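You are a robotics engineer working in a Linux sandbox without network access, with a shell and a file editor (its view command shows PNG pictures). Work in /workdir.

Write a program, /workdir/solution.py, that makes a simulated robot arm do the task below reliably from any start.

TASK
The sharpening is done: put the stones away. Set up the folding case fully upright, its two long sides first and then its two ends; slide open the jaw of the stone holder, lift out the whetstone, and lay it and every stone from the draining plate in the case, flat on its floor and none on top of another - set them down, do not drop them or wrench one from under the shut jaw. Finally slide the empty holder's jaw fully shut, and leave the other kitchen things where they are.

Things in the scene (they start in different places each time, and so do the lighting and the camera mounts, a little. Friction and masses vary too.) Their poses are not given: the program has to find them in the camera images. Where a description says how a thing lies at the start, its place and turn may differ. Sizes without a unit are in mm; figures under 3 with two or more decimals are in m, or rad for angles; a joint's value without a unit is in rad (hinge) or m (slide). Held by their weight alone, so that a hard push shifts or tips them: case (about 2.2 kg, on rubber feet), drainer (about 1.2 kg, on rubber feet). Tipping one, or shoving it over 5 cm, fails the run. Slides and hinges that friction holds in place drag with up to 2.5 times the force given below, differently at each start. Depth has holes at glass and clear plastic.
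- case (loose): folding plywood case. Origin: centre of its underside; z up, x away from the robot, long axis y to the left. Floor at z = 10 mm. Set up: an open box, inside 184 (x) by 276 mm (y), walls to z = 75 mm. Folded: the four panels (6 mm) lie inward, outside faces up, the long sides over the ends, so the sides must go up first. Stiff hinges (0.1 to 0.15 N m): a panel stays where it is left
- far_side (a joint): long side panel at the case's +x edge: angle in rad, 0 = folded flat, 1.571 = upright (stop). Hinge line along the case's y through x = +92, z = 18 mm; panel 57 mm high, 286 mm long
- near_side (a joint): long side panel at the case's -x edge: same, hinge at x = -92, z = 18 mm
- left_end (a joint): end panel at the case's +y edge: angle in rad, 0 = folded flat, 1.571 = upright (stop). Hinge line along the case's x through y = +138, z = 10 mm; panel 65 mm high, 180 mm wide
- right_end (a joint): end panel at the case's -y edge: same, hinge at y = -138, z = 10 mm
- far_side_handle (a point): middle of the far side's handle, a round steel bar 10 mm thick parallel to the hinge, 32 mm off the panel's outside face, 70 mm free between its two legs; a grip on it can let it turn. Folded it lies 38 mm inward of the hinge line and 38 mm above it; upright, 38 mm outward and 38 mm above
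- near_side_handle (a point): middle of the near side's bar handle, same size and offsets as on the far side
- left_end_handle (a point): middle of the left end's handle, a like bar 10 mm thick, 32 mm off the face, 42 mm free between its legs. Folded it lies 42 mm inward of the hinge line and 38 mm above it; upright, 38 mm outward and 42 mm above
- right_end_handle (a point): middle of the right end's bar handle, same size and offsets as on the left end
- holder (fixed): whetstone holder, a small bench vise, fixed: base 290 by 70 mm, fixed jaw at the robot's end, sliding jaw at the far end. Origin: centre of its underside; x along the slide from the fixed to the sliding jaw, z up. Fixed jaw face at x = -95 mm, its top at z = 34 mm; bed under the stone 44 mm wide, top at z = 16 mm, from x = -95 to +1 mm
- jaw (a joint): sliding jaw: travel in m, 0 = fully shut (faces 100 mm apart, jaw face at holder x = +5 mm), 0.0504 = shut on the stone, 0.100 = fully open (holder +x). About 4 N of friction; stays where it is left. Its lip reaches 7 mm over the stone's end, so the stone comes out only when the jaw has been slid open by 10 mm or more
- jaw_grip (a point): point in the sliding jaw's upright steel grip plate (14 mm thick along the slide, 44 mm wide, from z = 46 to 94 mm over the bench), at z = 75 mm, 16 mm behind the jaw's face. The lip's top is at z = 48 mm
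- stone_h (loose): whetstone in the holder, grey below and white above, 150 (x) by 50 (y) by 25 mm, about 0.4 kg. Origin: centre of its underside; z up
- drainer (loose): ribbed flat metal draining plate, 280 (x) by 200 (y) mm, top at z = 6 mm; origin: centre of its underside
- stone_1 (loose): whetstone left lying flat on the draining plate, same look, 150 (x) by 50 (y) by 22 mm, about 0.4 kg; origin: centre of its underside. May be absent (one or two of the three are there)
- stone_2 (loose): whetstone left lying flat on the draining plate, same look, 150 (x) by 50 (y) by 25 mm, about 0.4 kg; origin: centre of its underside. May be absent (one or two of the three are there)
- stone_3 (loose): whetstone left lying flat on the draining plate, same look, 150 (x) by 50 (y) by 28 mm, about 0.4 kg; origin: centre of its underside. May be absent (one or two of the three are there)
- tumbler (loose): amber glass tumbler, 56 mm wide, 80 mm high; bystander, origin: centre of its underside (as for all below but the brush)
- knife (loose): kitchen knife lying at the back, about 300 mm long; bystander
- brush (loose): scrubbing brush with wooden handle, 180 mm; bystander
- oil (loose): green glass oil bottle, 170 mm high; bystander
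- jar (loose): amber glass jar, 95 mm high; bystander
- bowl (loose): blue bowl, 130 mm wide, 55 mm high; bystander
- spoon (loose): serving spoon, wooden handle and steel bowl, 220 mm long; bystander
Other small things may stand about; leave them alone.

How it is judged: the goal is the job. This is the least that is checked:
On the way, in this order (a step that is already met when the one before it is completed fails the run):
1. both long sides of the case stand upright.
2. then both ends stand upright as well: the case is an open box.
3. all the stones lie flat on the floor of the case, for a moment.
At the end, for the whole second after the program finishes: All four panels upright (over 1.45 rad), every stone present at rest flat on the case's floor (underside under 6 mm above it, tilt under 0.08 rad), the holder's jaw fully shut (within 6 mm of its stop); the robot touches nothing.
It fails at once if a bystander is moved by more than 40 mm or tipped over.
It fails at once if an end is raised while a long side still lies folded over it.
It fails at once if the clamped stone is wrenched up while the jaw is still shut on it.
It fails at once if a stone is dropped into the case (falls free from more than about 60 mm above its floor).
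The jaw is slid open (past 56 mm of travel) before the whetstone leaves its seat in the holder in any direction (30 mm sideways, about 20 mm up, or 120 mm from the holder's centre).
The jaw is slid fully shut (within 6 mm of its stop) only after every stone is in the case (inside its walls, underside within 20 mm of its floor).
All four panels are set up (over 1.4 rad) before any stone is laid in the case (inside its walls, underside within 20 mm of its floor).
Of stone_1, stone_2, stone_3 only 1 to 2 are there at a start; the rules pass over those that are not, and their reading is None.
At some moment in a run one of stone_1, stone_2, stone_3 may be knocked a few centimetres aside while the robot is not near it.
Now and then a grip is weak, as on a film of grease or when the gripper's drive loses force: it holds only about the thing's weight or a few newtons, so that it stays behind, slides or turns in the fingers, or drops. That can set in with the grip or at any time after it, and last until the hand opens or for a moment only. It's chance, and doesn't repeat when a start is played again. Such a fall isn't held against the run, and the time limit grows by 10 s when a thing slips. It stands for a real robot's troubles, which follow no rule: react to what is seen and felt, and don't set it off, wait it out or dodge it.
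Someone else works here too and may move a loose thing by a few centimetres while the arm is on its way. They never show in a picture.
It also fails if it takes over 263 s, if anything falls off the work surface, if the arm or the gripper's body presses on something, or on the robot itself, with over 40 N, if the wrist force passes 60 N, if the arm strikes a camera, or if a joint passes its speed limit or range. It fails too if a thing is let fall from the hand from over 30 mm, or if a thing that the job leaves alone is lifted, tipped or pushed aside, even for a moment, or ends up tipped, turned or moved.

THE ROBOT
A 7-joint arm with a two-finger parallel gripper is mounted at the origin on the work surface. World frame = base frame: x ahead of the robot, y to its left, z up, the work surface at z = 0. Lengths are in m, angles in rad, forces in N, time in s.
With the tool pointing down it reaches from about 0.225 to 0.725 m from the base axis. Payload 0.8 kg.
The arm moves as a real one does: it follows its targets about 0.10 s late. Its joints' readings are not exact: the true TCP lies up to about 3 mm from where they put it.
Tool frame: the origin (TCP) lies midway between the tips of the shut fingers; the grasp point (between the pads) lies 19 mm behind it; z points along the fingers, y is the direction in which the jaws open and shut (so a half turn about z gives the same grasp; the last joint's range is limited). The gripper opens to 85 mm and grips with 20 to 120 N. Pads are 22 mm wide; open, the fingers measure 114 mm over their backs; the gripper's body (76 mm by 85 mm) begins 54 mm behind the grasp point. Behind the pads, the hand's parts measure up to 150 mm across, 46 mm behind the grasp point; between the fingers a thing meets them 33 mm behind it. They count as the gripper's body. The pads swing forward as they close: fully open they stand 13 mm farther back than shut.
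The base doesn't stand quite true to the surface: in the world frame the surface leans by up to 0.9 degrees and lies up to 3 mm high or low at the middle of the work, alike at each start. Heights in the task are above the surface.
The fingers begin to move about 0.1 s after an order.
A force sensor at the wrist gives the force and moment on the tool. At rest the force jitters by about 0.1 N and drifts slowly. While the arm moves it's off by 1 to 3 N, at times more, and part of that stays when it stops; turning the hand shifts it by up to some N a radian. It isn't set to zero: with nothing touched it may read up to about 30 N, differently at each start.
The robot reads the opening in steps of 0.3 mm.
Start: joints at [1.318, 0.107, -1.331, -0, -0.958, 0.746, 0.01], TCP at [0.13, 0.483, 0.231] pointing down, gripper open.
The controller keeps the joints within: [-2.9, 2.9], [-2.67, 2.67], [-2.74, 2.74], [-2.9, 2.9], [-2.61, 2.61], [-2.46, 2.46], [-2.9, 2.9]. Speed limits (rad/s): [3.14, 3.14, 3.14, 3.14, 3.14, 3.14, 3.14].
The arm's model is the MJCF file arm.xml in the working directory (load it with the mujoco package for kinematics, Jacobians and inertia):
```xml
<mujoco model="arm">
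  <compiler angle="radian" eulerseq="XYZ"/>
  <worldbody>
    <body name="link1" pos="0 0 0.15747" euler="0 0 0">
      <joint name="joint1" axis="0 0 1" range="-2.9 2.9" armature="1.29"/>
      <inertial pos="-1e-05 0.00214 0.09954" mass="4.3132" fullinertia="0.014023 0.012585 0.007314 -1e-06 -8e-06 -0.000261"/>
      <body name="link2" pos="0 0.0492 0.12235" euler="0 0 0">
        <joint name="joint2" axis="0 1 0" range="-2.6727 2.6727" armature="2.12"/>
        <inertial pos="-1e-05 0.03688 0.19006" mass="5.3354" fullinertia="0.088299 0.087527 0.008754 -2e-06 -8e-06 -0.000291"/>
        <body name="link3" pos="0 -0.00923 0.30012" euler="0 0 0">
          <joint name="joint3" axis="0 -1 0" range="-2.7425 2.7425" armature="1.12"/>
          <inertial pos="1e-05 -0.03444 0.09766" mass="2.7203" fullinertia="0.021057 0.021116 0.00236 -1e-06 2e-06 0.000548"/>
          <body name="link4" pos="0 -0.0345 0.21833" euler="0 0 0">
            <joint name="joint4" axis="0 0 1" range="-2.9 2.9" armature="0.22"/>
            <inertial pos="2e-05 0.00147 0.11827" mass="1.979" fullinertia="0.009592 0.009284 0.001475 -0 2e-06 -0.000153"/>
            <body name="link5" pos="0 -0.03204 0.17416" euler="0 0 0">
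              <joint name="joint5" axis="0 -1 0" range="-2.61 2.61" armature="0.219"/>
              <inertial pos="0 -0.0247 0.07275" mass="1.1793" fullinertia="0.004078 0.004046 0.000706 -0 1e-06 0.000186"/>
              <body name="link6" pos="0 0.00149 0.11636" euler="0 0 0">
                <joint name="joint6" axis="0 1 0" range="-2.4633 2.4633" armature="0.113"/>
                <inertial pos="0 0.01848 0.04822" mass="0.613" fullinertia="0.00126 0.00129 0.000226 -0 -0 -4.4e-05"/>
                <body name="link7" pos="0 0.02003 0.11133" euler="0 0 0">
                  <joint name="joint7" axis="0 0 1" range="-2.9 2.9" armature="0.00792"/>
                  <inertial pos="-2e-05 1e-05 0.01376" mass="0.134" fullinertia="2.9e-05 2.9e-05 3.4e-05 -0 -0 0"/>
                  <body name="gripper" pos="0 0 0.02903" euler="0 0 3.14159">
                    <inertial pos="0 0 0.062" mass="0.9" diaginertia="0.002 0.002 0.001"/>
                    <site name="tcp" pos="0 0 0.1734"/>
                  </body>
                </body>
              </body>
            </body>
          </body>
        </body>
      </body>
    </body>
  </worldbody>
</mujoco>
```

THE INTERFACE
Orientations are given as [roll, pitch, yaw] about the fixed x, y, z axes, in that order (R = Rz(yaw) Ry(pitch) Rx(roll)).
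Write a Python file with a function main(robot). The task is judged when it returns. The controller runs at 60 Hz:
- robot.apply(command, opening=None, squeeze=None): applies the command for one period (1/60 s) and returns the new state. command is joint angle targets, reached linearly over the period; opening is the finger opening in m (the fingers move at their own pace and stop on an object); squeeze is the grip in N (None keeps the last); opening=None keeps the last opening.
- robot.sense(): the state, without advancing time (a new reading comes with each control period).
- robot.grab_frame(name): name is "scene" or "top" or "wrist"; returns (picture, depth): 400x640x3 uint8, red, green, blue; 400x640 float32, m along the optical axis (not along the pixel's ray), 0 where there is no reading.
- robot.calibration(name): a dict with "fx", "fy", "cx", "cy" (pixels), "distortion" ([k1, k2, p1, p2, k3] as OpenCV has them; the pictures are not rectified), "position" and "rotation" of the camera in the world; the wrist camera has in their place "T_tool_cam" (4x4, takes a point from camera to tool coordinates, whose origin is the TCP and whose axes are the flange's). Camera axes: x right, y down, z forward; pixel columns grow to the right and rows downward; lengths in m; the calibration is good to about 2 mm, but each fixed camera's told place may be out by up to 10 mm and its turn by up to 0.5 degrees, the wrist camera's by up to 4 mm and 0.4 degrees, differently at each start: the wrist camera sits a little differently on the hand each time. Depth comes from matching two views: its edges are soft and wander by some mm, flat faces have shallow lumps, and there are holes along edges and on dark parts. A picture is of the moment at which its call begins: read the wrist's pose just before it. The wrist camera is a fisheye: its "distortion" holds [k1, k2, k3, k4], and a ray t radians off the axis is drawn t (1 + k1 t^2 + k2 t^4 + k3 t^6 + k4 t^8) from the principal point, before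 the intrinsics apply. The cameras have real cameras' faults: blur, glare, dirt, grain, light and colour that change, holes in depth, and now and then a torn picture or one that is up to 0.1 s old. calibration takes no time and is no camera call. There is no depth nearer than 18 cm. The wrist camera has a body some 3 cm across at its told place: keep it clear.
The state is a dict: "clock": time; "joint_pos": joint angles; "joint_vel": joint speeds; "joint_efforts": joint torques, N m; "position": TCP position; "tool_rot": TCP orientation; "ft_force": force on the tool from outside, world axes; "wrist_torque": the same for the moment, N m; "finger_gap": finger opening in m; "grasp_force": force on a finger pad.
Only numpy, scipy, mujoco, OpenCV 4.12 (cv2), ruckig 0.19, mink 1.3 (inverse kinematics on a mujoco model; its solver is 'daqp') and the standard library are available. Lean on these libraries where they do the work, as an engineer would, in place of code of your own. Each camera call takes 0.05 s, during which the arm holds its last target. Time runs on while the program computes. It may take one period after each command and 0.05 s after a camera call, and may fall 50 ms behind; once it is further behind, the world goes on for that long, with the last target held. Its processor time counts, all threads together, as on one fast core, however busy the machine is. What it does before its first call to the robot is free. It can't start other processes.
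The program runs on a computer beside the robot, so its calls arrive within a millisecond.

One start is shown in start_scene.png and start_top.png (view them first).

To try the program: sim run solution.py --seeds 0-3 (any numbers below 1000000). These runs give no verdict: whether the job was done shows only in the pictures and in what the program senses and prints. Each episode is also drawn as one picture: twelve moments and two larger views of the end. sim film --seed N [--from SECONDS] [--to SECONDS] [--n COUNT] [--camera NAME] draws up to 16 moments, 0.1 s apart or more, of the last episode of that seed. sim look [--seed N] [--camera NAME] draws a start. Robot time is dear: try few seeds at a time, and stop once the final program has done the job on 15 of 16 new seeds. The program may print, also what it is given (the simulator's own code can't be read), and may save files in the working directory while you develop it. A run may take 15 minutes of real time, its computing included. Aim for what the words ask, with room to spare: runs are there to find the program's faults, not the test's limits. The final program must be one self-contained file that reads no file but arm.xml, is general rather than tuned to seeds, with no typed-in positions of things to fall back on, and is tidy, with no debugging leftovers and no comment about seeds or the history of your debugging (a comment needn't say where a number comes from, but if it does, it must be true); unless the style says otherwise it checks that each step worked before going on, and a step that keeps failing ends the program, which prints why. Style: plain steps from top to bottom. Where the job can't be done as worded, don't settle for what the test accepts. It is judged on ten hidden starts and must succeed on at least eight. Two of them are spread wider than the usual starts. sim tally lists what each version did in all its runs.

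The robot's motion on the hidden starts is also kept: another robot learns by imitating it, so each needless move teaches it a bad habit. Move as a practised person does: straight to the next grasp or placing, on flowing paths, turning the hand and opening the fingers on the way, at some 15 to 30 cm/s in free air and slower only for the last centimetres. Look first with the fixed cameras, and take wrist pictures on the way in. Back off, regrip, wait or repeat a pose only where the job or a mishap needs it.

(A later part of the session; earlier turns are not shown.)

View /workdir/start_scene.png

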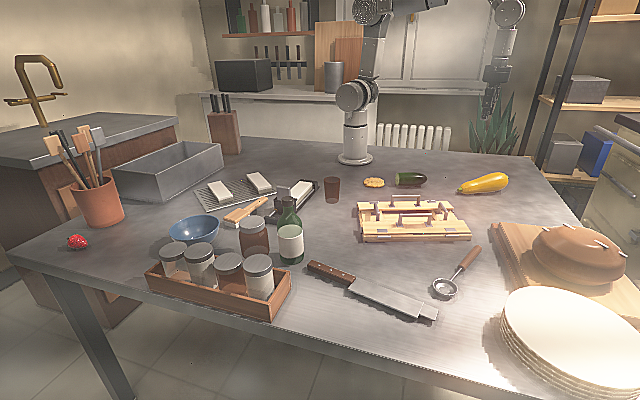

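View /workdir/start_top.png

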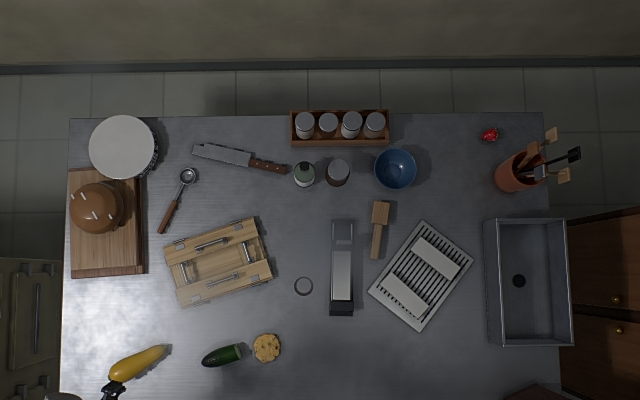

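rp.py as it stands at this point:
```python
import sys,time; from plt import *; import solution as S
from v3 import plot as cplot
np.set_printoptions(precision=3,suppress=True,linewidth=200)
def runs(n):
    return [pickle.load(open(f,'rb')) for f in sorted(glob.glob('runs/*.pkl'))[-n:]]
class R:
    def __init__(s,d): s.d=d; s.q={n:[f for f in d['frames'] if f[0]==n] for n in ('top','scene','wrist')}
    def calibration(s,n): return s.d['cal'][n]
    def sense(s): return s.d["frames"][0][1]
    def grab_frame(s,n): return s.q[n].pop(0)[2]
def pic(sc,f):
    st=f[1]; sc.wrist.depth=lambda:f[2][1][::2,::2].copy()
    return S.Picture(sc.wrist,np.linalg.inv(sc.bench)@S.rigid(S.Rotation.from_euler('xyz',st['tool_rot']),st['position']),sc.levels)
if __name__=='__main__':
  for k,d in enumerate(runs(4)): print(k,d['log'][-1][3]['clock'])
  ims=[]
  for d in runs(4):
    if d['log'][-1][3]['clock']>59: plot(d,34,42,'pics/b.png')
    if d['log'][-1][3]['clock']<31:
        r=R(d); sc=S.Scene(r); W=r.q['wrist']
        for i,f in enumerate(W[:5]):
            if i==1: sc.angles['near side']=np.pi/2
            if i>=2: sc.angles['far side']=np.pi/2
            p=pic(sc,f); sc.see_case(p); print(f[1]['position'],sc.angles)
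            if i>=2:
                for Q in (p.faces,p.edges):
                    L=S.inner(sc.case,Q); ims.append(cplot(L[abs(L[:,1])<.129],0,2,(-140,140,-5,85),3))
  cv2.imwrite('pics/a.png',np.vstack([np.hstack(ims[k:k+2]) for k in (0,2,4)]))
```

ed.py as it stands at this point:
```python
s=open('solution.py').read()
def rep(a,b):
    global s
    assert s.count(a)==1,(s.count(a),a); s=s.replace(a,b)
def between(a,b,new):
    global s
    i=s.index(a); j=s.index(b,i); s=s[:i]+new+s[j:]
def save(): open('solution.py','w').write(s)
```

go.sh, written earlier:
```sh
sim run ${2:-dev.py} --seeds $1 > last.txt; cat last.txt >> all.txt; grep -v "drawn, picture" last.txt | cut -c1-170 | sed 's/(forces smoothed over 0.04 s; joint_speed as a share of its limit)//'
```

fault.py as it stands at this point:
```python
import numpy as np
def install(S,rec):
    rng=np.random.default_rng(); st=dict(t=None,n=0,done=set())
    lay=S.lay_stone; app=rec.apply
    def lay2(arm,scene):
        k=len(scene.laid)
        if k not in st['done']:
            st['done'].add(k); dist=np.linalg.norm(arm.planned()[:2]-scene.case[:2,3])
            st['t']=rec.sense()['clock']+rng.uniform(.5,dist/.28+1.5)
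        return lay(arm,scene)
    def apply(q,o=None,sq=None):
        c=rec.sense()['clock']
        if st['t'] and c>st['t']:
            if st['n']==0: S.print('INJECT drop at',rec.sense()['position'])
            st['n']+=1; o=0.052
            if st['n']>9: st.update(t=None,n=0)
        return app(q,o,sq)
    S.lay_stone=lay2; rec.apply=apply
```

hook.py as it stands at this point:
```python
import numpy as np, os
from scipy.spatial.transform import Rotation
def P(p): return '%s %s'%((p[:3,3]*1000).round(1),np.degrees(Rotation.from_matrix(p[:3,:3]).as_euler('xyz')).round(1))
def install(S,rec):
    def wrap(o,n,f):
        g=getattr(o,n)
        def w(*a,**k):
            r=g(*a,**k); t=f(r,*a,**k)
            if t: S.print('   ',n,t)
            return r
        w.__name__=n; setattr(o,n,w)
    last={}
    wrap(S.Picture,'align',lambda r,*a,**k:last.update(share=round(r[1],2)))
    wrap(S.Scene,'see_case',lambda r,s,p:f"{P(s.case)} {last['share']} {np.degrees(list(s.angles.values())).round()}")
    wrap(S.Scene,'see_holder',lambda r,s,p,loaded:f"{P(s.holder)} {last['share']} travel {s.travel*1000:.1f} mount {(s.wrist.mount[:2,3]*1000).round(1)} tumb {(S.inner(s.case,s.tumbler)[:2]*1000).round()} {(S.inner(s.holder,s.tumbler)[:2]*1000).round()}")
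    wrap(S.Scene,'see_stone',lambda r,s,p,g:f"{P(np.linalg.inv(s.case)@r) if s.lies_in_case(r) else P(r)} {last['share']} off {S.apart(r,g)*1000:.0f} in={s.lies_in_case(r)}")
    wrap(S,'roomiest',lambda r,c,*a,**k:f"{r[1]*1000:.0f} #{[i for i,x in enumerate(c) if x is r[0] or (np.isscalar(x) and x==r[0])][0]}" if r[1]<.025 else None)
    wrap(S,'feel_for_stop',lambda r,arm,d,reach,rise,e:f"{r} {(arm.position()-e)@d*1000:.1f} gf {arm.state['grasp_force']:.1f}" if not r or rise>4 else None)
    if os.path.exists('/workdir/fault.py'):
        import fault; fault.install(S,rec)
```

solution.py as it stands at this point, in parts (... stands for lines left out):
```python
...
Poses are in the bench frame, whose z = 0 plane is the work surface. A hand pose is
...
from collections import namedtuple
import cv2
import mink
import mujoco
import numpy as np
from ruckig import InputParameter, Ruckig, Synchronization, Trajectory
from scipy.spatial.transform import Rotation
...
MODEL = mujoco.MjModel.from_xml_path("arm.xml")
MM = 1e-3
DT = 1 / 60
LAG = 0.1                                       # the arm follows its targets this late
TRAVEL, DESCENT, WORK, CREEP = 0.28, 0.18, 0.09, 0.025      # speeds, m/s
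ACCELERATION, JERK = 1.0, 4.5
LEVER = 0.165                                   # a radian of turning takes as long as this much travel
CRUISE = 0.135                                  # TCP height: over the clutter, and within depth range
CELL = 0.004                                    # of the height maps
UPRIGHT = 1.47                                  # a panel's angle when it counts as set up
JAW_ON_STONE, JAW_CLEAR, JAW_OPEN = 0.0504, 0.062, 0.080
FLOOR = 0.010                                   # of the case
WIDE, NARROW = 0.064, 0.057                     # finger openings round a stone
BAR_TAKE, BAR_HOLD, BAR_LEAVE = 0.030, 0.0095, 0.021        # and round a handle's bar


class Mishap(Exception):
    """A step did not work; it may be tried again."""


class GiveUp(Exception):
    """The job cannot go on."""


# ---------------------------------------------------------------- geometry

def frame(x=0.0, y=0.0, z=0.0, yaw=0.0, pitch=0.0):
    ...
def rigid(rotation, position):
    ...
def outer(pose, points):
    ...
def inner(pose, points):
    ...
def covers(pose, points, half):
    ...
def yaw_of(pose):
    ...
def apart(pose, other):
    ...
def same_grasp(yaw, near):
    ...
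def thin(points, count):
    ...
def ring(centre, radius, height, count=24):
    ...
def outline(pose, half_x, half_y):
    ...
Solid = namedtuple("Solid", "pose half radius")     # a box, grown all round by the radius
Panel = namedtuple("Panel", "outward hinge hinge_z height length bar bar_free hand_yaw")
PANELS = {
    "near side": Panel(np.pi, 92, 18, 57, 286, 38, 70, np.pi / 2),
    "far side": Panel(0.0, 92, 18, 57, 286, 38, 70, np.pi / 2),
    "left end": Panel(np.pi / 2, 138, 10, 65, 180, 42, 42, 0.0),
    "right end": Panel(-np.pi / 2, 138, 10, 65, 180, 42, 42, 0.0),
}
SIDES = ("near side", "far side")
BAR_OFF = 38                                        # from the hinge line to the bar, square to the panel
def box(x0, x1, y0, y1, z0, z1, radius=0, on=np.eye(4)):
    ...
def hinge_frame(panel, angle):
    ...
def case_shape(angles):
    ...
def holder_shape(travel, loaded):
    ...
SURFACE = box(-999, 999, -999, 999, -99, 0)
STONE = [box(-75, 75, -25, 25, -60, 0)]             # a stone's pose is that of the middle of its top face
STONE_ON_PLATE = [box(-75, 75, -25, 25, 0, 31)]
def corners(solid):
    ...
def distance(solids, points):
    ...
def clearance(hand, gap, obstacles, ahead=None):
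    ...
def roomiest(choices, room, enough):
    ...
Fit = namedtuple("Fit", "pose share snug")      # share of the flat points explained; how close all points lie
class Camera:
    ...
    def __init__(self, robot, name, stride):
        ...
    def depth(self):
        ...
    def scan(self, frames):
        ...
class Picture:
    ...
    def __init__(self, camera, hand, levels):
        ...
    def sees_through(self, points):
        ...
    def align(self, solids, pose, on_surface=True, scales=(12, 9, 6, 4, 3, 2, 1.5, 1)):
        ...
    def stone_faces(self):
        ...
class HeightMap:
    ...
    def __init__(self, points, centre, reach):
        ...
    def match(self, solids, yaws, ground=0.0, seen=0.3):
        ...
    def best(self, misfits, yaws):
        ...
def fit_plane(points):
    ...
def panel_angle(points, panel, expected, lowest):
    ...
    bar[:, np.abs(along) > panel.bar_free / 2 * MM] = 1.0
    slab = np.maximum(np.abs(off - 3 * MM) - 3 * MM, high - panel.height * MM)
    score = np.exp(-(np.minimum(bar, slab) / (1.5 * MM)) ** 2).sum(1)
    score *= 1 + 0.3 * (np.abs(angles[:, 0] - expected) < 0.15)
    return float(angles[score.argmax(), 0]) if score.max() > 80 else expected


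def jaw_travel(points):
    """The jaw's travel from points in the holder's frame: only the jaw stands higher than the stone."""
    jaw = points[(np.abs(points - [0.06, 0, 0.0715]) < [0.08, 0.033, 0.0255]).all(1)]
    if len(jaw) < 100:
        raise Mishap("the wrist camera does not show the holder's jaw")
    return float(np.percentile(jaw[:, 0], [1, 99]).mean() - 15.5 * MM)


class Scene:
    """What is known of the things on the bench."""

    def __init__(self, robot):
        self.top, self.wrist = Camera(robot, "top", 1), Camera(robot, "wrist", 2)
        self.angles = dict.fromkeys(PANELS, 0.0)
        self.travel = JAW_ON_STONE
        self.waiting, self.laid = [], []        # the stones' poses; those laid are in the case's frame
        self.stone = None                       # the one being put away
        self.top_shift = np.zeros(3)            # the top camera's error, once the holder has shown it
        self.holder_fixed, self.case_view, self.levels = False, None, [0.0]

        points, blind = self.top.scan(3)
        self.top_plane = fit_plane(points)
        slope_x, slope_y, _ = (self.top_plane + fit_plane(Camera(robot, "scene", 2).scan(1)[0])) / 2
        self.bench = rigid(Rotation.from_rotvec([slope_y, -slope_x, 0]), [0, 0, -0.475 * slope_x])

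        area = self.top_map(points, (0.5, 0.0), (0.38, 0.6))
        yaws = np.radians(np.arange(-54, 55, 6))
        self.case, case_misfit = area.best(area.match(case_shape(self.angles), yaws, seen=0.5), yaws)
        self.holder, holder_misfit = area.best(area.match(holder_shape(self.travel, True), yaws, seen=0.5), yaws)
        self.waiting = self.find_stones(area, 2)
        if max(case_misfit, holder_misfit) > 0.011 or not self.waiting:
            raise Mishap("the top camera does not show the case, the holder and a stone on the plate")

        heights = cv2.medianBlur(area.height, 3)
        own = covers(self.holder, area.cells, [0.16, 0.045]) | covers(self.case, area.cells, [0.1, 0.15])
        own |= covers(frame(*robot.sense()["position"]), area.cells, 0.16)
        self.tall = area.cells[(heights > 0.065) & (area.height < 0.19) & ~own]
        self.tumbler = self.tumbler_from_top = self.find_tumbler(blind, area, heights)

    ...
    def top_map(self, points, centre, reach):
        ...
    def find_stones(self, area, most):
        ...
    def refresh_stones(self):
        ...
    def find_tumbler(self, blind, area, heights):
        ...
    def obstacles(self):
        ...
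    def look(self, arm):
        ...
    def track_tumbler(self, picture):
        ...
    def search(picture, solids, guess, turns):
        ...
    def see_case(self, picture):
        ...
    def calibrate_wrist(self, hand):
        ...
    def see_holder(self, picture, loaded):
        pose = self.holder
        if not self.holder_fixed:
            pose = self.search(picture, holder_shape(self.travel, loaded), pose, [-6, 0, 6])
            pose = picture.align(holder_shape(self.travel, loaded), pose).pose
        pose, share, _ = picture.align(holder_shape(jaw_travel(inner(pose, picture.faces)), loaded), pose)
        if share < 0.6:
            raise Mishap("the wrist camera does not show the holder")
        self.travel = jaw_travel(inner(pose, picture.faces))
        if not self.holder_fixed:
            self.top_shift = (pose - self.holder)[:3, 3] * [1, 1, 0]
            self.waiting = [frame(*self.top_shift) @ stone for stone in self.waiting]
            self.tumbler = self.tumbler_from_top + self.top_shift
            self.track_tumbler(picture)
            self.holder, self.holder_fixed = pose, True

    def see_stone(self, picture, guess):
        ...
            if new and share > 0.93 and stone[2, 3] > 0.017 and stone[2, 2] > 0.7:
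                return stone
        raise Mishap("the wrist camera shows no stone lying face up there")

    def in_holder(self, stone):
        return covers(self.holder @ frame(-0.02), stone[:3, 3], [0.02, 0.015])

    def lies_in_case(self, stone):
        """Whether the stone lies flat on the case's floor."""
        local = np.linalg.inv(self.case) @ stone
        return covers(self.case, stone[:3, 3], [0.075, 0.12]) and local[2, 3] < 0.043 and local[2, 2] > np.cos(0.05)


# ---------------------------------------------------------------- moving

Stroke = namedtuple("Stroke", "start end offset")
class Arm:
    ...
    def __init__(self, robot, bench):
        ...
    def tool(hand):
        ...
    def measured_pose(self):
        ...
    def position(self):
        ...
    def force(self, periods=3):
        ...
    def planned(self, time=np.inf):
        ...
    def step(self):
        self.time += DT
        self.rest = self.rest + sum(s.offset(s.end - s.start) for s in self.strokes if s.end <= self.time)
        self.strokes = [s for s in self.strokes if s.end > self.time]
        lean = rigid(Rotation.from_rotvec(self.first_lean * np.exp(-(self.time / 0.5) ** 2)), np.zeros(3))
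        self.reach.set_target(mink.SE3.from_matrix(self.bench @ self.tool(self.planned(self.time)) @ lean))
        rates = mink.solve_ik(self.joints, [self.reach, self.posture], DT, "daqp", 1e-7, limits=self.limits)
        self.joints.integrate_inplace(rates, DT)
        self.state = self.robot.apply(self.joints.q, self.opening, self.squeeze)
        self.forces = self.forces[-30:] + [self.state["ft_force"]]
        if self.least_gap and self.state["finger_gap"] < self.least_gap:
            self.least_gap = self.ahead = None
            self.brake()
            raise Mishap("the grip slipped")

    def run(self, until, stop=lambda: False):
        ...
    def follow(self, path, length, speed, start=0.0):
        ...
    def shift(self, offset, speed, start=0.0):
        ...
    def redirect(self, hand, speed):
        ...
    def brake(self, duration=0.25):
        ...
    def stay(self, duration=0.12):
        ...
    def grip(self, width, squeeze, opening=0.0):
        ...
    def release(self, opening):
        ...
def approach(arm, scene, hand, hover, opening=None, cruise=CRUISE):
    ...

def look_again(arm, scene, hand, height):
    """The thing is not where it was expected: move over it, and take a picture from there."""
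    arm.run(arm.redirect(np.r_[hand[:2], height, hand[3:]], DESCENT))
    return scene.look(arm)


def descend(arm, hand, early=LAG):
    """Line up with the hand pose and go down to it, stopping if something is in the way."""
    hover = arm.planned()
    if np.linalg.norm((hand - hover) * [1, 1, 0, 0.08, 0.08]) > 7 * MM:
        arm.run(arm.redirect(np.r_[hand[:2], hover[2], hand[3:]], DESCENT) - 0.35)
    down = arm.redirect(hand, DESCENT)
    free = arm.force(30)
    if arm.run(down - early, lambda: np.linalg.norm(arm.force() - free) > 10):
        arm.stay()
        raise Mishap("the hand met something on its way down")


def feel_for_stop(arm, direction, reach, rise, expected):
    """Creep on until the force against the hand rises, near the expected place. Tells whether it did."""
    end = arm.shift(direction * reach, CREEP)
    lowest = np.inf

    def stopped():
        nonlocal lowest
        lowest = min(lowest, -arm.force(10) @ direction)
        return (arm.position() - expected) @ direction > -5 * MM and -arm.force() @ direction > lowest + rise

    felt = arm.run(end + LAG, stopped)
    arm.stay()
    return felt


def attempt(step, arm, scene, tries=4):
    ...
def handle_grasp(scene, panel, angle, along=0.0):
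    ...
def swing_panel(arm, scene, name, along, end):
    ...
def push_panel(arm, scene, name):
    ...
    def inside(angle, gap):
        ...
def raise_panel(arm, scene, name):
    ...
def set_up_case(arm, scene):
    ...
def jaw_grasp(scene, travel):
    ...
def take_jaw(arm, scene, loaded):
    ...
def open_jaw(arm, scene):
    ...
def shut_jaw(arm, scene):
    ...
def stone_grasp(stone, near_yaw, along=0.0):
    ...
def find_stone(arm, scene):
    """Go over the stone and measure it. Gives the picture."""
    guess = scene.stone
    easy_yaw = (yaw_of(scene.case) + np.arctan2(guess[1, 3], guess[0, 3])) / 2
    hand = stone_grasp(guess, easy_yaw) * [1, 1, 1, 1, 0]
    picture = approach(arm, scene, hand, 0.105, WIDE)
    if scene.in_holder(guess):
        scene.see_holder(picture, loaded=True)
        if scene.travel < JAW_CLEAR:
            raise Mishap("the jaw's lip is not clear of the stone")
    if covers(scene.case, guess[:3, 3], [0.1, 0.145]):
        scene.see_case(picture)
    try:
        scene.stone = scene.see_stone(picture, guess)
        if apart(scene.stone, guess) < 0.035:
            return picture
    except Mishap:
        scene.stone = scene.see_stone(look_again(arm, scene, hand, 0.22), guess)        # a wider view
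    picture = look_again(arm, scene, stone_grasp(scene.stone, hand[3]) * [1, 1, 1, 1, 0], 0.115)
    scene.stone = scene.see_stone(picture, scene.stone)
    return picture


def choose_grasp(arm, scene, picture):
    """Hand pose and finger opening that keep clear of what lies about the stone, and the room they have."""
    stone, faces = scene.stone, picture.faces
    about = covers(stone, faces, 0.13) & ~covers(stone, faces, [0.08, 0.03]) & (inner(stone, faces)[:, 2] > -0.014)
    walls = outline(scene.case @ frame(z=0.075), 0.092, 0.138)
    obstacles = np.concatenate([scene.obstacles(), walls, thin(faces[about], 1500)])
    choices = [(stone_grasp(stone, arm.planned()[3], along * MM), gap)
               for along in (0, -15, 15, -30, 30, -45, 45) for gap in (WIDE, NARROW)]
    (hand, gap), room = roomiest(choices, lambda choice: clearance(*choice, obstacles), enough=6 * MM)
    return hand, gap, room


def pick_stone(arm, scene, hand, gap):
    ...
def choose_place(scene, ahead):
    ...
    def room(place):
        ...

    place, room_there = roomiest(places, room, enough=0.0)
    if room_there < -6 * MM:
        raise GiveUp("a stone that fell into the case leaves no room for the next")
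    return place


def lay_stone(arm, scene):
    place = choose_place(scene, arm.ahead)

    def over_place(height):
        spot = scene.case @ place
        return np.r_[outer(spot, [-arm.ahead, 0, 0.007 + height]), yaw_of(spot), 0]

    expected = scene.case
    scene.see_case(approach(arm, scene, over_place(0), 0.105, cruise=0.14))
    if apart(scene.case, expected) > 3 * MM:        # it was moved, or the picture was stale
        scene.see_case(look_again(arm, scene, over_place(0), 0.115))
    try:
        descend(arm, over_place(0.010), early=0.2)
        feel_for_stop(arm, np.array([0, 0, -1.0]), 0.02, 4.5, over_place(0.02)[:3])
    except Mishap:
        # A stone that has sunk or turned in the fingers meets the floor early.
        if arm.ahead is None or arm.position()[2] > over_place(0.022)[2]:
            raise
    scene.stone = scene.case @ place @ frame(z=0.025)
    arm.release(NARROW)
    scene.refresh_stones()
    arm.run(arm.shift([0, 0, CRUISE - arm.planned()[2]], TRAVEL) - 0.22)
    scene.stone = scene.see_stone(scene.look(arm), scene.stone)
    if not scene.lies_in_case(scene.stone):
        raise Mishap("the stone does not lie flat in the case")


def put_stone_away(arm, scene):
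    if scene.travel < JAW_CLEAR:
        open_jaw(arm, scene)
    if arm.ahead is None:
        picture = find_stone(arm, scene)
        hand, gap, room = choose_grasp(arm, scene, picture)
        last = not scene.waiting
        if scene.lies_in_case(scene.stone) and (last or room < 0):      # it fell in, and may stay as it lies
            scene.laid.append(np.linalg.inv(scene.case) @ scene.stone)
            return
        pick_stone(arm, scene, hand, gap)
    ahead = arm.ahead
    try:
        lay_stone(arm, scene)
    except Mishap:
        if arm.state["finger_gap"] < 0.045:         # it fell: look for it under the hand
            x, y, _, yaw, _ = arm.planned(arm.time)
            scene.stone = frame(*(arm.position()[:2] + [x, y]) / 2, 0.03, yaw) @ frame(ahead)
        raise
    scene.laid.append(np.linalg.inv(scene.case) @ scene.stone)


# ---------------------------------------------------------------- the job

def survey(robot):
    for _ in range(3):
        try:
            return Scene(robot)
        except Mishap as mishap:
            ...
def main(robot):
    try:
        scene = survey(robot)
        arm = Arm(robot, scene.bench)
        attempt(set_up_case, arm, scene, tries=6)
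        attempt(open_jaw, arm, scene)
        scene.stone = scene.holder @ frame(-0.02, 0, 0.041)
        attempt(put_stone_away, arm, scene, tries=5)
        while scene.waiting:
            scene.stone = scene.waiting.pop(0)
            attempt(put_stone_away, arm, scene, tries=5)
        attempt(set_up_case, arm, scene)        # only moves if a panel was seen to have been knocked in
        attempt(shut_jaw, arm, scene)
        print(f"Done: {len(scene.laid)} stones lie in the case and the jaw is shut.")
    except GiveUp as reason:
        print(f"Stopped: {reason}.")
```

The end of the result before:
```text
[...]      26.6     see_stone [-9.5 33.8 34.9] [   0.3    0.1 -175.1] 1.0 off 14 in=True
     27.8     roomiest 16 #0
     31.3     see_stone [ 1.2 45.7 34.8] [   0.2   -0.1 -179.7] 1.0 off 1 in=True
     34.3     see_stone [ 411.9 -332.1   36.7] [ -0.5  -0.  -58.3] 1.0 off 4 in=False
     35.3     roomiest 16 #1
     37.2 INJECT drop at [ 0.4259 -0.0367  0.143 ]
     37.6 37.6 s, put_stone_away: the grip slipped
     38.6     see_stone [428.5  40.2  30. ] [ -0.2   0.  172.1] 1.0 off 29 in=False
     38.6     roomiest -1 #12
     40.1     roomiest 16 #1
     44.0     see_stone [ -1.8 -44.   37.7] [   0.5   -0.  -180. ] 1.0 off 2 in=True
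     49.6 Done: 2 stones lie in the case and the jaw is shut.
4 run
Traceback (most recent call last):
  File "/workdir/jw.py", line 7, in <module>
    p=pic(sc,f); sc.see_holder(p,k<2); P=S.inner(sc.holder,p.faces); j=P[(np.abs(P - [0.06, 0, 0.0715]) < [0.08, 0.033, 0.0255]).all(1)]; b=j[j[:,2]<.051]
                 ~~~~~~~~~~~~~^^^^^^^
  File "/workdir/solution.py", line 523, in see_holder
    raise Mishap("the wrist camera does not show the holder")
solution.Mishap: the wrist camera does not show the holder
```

```bash
cd /workdir; cat > fr2.py <<'E'
import sys; from rp import *
# usage: nruns  endclock:t,t ...
ims=[]
ds=runs(int(sys.argv[1]))
for a in sys.argv[2:]:
    e,ts=a.split(':'); d=min(ds,key=lambda d:abs(d['log'][-1][3]['clock']-float(e)))
    for t in ts.split(','):
        if t in('top','scene'): ims.append([f for f in d['frames'] if f[0]==t][-1][2][0][...,::-1]); continue
        ims.append(min([f for f in d['frames'] if f[0]=='wrist'],key=lambda f:abs(f[1]['clock']-float(t)))[2][0][...,::-1])
if len(ims)%2: ims.append(ims[0]*0)
cv2.imwrite('pics/c.png',np.vstack([np.hstack(ims[k:k+2]) for k in range(0,len(ims),2)]))
E
python fr2.py 4 34.7:26.4,27.5 48.6:40.3,scene 49.6:38.6,scene
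```

View /workdir/pics/c.png

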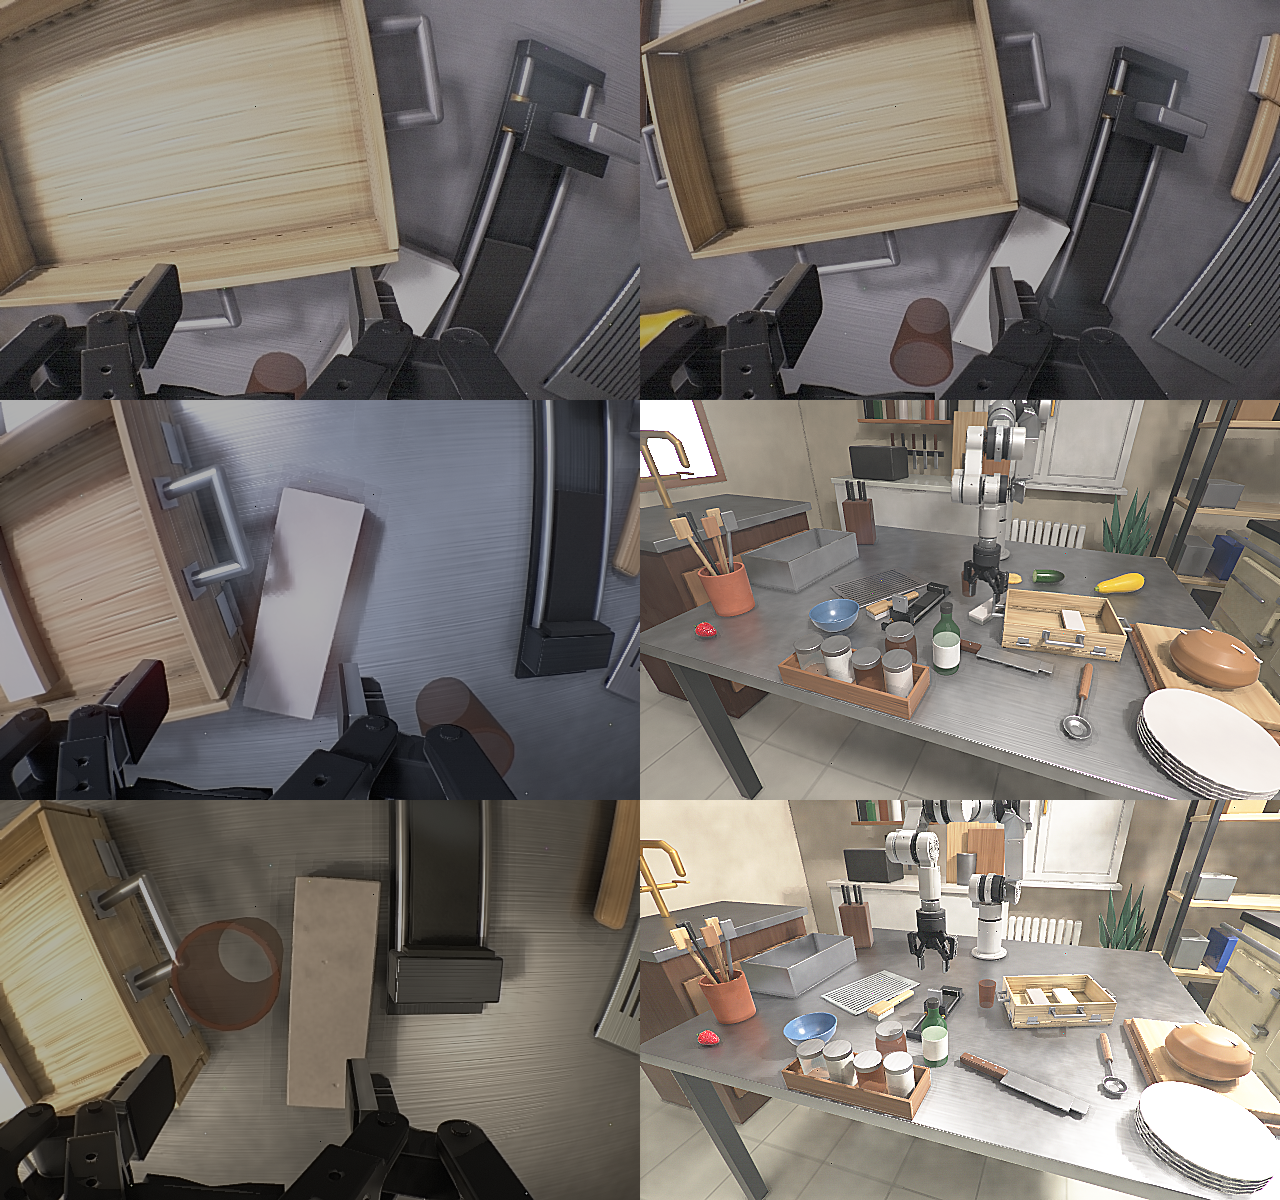

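```bash
cd /workdir; python - <<'E'
from ed import *
between("def jaw_travel","class Scene",'''def jaw_travel(picture, holder):
    """The jaw's travel, from the edge of it that faces the camera. Only the jaw stands higher than the stone."""
    points = inner(holder, picture.faces)
    jaw = points[(np.abs(points - [0.06, 0, 0.0715]) < [0.08, 0.033, 0.0255]).all(1)]
    if len(jaw) < 100:
        raise Mishap("the wrist camera does not show the holder's jaw")
    lip, back = np.percentile(jaw[:, 0], [1, 99])
    return lip - 0.5 * MM if inner(holder, picture.pose[:3, 3])[0] < (lip + back) / 2 else back - 29.3 * MM


''')
rep("holder_shape(jaw_travel(inner(pose, picture.faces)), loaded)","holder_shape(jaw_travel(picture, pose), loaded)")
rep("self.travel = jaw_travel(inner(pose, picture.faces))","self.travel = jaw_travel(picture, pose)")
rep("def descend(arm, hand, early=LAG):","def descend(arm, hand, speed=DESCENT, early=LAG):")
rep("down = arm.redirect(hand, DESCENT)","down = arm.redirect(hand, speed)")
rep("""        arm.stay()
        raise Mishap("the hand met""","""        arm.stay(3 * DT)
        raise Mishap("the hand met""")
rep("""        scene.stone = scene.see_stone(look_again(arm, scene, hand, 0.22), guess)        # a wider view
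""","""        behind = np.r_[outer(frame(*hand), [-0.04, 0, 0]), hand[3:]]       # from here the fingers hide less
        scene.stone = scene.see_stone(look_again(arm, scene, behind, 0.24), guess)
""")
between("def choose_grasp","def lay_stone",'''def surroundings(scene, picture):
    """Obstacle points about the stone."""
    stone, faces = scene.stone, picture.faces
    about = covers(stone, faces, 0.17) & ~covers(stone, faces, [0.08, 0.03]) & (inner(stone, faces)[:, 2] > -0.014)
    walls = outline(scene.case @ frame(z=0.075), 0.092, 0.138)
    points = np.concatenate([scene.obstacles(), walls, thin(faces[about], 1500)])
    return points[covers(stone, points, 0.24)]


def choose_grasp(stone, near_yaw, obstacles):
    """Hand pose and finger opening that keep clear of the obstacles, and the room they have."""
    choices = [(stone_grasp(stone, near_yaw, along * MM), gap)
               for along in (0, -15, 15, -30, 30, -45, 45) for gap in (WIDE, NARROW)]
    return roomiest(choices, lambda choice: clearance(*choice, obstacles), enough=6 * MM)


def slide_stone_free(arm, scene, obstacles):
    """The stone lies too close to something to be gripped: push it, with shut fingers, to where there is room."""
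    stone, near_yaw = scene.stone, arm.planned()[3]
    pushes = []
    for length in (0.035, 0.065, 0.095):
        for turn, half in ((0, 0.075), (np.pi, 0.075), (np.pi / 2, 0.025), (-np.pi / 2, 0.025)):
            heading = frame(*stone[:3, 3], yaw_of(stone) + turn)
            yaw = same_grasp(yaw_of(heading) + np.pi / 2, np.arctan2(stone[1, 3], stone[0, 3]))
            start, end = (np.r_[outer(heading, [x, 0, -0.015]), yaw, 0] for x in (-half - 0.021, length - half - 0.01))
            pushes.append((start, end, frame(*length * heading[:3, 0]) @ stone))

    def room(push):
        start, end, moved = push
        if any(covers(pose, obstacles[obstacles[:, 2] < 0.045], [0.075, 0.025]).any() for pose in ((stone + moved) / 2, moved)):
            return -1.0
        way = min(clearance(hand, 0.0, obstacles) for hand in np.linspace(start, end, 4))
        return way if way < 0 else min(way + 3 * MM, choose_grasp(moved, near_yaw, obstacles)[1])

    (start, end, moved), room_there = roomiest(pushes, room, enough=5 * MM)
    if room_there < 0:
        raise GiveUp("a stone lies where the fingers can neither grip it nor push it free")
    arm.opening = 0.0
    descend(arm, start, WORK)
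    free = arm.force(10)
    arm.run(arm.shift(end - start, 0.05) + LAG, lambda: np.linalg.norm(arm.force() - free) > 12)
    arm.stay()
    arm.shift((start - end) * 0.1, WORK)
    scene.stone = moved


def pick_stone(arm, scene, hand, gap, room):
    arm.opening = gap
    descend(arm, hand, DESCENT if room > 3 * MM else WORK)
    arm.grip(0.050, 70)
    arm.ahead = inner(frame(*hand), scene.stone[:3, 3])[0]
    if scene.in_holder(scene.stone):
        arm.shift(5 * MM * scene.holder[:3, 0], WORK)       # off the fixed jaw's face as it rises


def choose_place(laid, total, ahead=0.0):
    """The next stone's place in the case's frame, and the room there: across the case, from left to right."""
    obstacles = np.concatenate([outline(frame(z=0.075), 0.092, 0.138)] + [outline(stone, 0.075, 0.025) for stone in laid])
    places = [frame(0, y, FLOOR) for y in ((0.071, 0.0, -0.071) if total == 3 else (0.045, -0.045))]
    places += [frame(0, y, FLOOR, yaw) for yaw in (0, -0.15, 0.15, -0.3, 0.3) for y in np.arange(0.072, -0.073, -0.008)]

    def room(place):
        if any(covers(stone, place[:3, 3], [0.1, 0.05]) for stone in laid):
            return -1.0
        return clearance(np.r_[outer(place, [-ahead, 0, 0.008]), yaw_of(place)], NARROW, obstacles, ahead)

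    return roomiest(places, room, enough=0.0)


def leaves_room(scene):
    """Whether the stones still waiting fit in beside one that fell into the case."""
    laid = scene.laid + [scene.in_case(scene.stone)]
    for _ in scene.waiting:
        place, room = choose_place(laid, scene.total)
        if room < 0:
            return False
        laid.append(place @ frame(z=0.025))
    return True


''')
rep("""    place = choose_place(scene, arm.ahead)
""","""    place, room = choose_place(scene.laid, scene.total, arm.ahead)
    if room < -6 * MM:
        raise GiveUp("the stones in the case leave no room for the next")
""")
between("def put_stone_away","# ---------------------------------------------------------------- the job",'''def put_stone_away(arm, scene):
    if scene.travel < JAW_CLEAR:
        open_jaw(arm, scene)
    if arm.ahead is None:
        obstacles = surroundings(scene, find_stone(arm, scene))
        (hand, gap), room = choose_grasp(scene.stone, arm.planned()[3], obstacles)
        if scene.lies_in_case(scene.stone) and (leaves_room(scene) or room < -3 * MM):
            return      # it slipped into the case, and may stay as it lies
        if room < -3 * MM:
            slide_stone_free(arm, scene, obstacles)
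            obstacles = surroundings(scene, find_stone(arm, scene))
            (hand, gap), room = choose_grasp(scene.stone, arm.planned()[3], obstacles)
        if room < -3 * MM:
            raise Mishap("there is no room for the fingers beside the stone")
        pick_stone(arm, scene, hand, gap, room)
    ahead = arm.ahead
    try:
        lay_stone(arm, scene)
    except Slip:
        scene.stone = frame(*arm.position()[:2], 0.03, arm.planned(arm.time)[3]) @ frame(ahead)
        raise


''')
rep('''class GiveUp''','''class Slip(Mishap):
    """What was gripped is gone from the fingers."""


class GiveUp''')
rep('raise Mishap("the grip slipped")','raise Slip("the grip slipped")')
rep("""    def lies_in_case(self, stone):
        \"\"\"Whether the stone lies flat on the case's floor.\"\"\"
        local = np.linalg.inv(self.case) @ stone
""","""    def in_case(self, stone):
        \"\"\"The stone's pose in the case's frame.\"\"\"
        return np.linalg.inv(self.case) @ stone

    def lies_in_case(self, stone):
        \"\"\"Whether the stone lies flat on the case's floor.\"\"\"
        local = self.in_case(stone)
""")
rep("""        if max(case_misfit""","""        self.total = 1 + len(self.waiting)
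        if max(case_misfit""")
between("        scene.stone = scene.holder @ frame(-0.02, 0, 0.041)","        attempt(set_up_case, arm, scene)        #",'''        scene.waiting.insert(0, scene.holder @ frame(-0.02, 0, 0.041))
        while scene.waiting:
            scene.stone = scene.waiting.pop(0)
            attempt(put_stone_away, arm, scene, tries=6)
            scene.laid.append(scene.in_case(scene.stone))
''')
save()
E
cat > fault.py <<'E'
import numpy as np
def install(S,rec):
    rng=np.random.default_rng(); st=dict(y=None,n=0,done=set())
    lay=S.lay_stone; app=rec.apply
    def lay2(arm,scene):
        k=len(scene.laid)
        if k not in st['done']:
            st['done'].add(k); st['case']=scene.case; st['t']=rec.sense()['clock']+.7
            st['y']=rng.uniform(-.30,-.22)
        return lay(arm,scene)
    def apply(q,o=None,sq=None):
        s=rec.sense()
        if st['y'] and s['clock']>st['t'] and S.inner(st['case'],s['position'])[1]>st['y']:
            if st['n']==0: S.print('INJECT drop at',S.inner(st['case'],s['position']))
            st['n']+=1; o=0.052
            if st['n']>6: st.update(y=None,n=0)
        return app(q,o,sq)
    S.lay_stone=lay2; rec.apply=apply
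E
sed -i 's/if r\[1\]<.025 else None/if r[1]<.025 and len(c)!=14 or 0<len(c)==14 and not last.get("q") and r[1]<.012 else None/' hook.py
bash go.sh 14,15,18,19 | grep -vE "see_case|see_holder|feel_for"
```

```text
seed 14: ran (38.41 s, 0.57 s of it while the program computed)
  peaks : {'wrist_N': 14.1, 'joint_speed': 0.61}; upsets: ['stone_1 knocked at 20.2 s']
  printed:
     23.1     see_stone [434.4  12.5  40.3] [-0.4  0.1 -2.8] 1.0 off 2 in=False
     24.1     roomiest 16 #0
     24.8 INJECT drop at [-0.1468 -0.2278  0.1166]
     25.1 25.1 s, put_stone_away: the grip slipped
     26.2     see_stone [447.9  81.3  24.1] [  0.3   0.  176.9] 1.0 off 24 in=False
     26.2     roomiest -3 #13
     28.0     roomiest 16 #0
     28.5 28.5 s, put_stone_away: the grip slipped
     29.7     see_stone [460.3  79.   24.1] [-0.6  0.1 -3.3] 1.0 off 13 in=False
     29.7     roomiest -11 #10
     29.7     roomiest -18 #12
     29.7     roomiest 9 #10
     29.7     roomiest 9 #1
     35.9     see_stone [423.3  81.4  24.1] [  0.7  -0.2 176.9] 1.0 off 2 in=False
     35.9     roomiest -4 #13
     35.9 35.8 s, put_stone_away: there is no room for the fingers beside the stone
     36.8     see_stone [423.2  81.3  24.1] [ 0.1 -0.  -2.6] 1.0 off 0 in=False
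     36.8     roomiest -4 #7
     36.8     roomiest -10 #10
     36.8     roomiest -3 #3
     36.8     roomiest -19 #12
     36.8     roomiest -3 #5
     36.8     roomiest -10 #12
     36.8     roomiest -3 #13
     36.9     roomiest -3 #1
     36.9 Stopped: a stone lies where the fingers can neither grip it nor push it free.
seed 15: ran (54.7 s, 0.38 s of it while the program computed)
  peaks : {'wrist_N': 15.56, 'joint_speed': 0.61}; upsets: ['stone_2 knocked at 29.6 s']
  printed:
     23.5     see_stone [ 536.3 -101.5   43.2] [  0.7  -0.4 172. ] 1.0 off 2 in=False
     23.5     roomiest 8 #0
     24.4     roomiest 16 #0
     25.7 INJECT drop at [-0.0419 -0.2597  0.1398]
     26.0 26.0 s, put_stone_away: the grip slipped
     27.1     see_stone [535.7  63.2  26.3] [ 0.5  0.3 -1. ] 1.0 off 56 in=False
     27.9     see_stone [536.6  63.2  26.4] [  0.9  -0.4 178.8] 1.0 off 1 in=False
     29.3     roomiest 16 #0
     33.7     see_stone [ 2.5 45.7 34.8] [  0.7  -0.1 179.8] 1.0 off 3 in=True
     36.8     see_stone [ 388.3 -345.6   34.3] [ -0.3   0.2 -67.8] 1.0 off 7 in=False
     38.0     roomiest 16 #1
     40.3 INJECT drop at [-0.0891 -0.2461  0.1395]
     40.5 40.5 s, put_stone_away: the grip slipped
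     41.7     see_stone [514.1  57.2  26.2] [  -0.1   -0.3 -162.2] 1.0 off 66 in=False
     42.5     see_stone [514.   57.2  26.5] [-0.9  0.5 17.3] 1.0 off 0 in=False
     43.6     roomiest 16 #1
     47.7     see_stone [ -0.2 -44.7  34.9] [   0.4    0.  -179.7] 1.0 off 0 in=True
     53.2 Done: 2 stones lie in the case and the jaw is shut.
seed 18: ran (57.02 s, 0.57 s of it while the program computed)
  peaks : {'wrist_N': 17.99, 'joint_speed': 0.62}; upsets: ['case was moved 35 mm at 1.9 s', 'stone_1 kn
  printed:
     23.4     see_stone [616.1 -39.6  43.1] [-0.6  0.2 -5.1] 1.0 off 2 in=False
     24.3     roomiest 16 #0
     25.4 INJECT drop at [ 0.0655 -0.2739  0.1406]
     25.6 25.6 s, put_stone_away: the grip slipped
     26.8     see_stone [572.5  57.1  26.7] [-0.5  0.2 24.8] 1.0 off 41 in=False
     27.6     see_stone [572.3  57.8  26.6] [-0.5  0.3 24.7] 1.0 off 1 in=False
     27.6     roomiest 9 #8
     29.0     roomiest 16 #0
     33.4     see_stone [-1.3 45.6 34.8] [  0.2   0.1 179.8] 1.0 off 1 in=True
     36.3     see_stone [ 615.5 -309.8   31.6] [ -0.7   0.  -33.6] 1.0 off 2 in=False
     36.3     roomiest 10 #0
     37.3     roomiest 16 #1
     37.7 37.7 s, put_stone_away: the grip slipped
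     38.8     see_stone [ 607.9 -303.8   31.6] [ -0.7   0.  -33.7] 1.0 off 4 in=False
     39.8     roomiest 16 #1
     41.9 INJECT drop at [ 0.0122 -0.2665  0.1435]
     42.2 42.2 s, put_stone_away: the grip slipped
     43.3     see_stone [525.5  53.7  23.8] [-0.2  0.2 19.2] 1.0 off 48 in=False
     44.1     see_stone [525.6  53.9  23.8] [   0.7   -0.3 -160.7] 1.0 off 0 in=False
     44.1     roomiest -1 #13
     46.0     roomiest 16 #1
     49.9     see_stone [  4.4 -44.4  31.7] [  0.4   0.  179.9] 1.0 off 4 in=True
     55.5 Done: 2 stones lie in the case and the jaw is shut.
seed 19: ran (55.93 s, 0.36 s of it while the program computed)
  peaks : {'wrist_N': 15.03, 'joint_speed': 0.63}; upsets: ['stone_2 knocked at 8.1 s']
  printed:
     23.2     see_stone [583.2  10.3  38.9] [-0.5 -0.2 -4.9] 1.0 off 2 in=False
     24.2     roomiest 16 #0
     25.0 INJECT drop at [ 0.127  -0.2917  0.1386]
     25.3 25.3 s, put_stone_away: the grip slipped
     26.4     see_stone [544.8  89.7  22.8] [-0.4 -0.3  6. ] 1.0 off 9 in=False
     26.4     roomiest 7 #12
     27.9     roomiest 16 #0
     32.4     see_stone [-1.6 45.9 35.1] [  0.7   0.2 179.8] 1.0 off 2 in=True
     35.1     see_stone [ 515.7 -234.4   29.7] [ -0.5  -0.2 -50.5] 1.0 off 2 in=False
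     36.3     roomiest 16 #1
     36.7 36.7 s, put_stone_away: the grip slipped
     37.9     see_stone [ 510.4 -231.6   29.6] [  0.5   0.2 129.4] 1.0 off 3 in=False
     38.8     roomiest 16 #1
     40.7 INJECT drop at [ 0.0093 -0.254   0.1445]
     41.0 41.0 s, put_stone_away: the grip slipped
     42.1     see_stone [409.9  30.4  22.7] [   0.6   -0.  -114.3] 1.0 off 95 in=False
     43.7     see_stone [411.   31.3  22.8] [   0.6    0.2 -114. ] 1.0 off 1 in=False
     43.7     roomiest 6 #0
     44.8     roomiest 16 #1
     49.0     see_stone [  0.4 -44.3  35.1] [-0.3 -0.1 -0.2] 1.0 off 1 in=True
     54.4 Done: 2 stones lie in the case and the jaw is shut.
4 run
```

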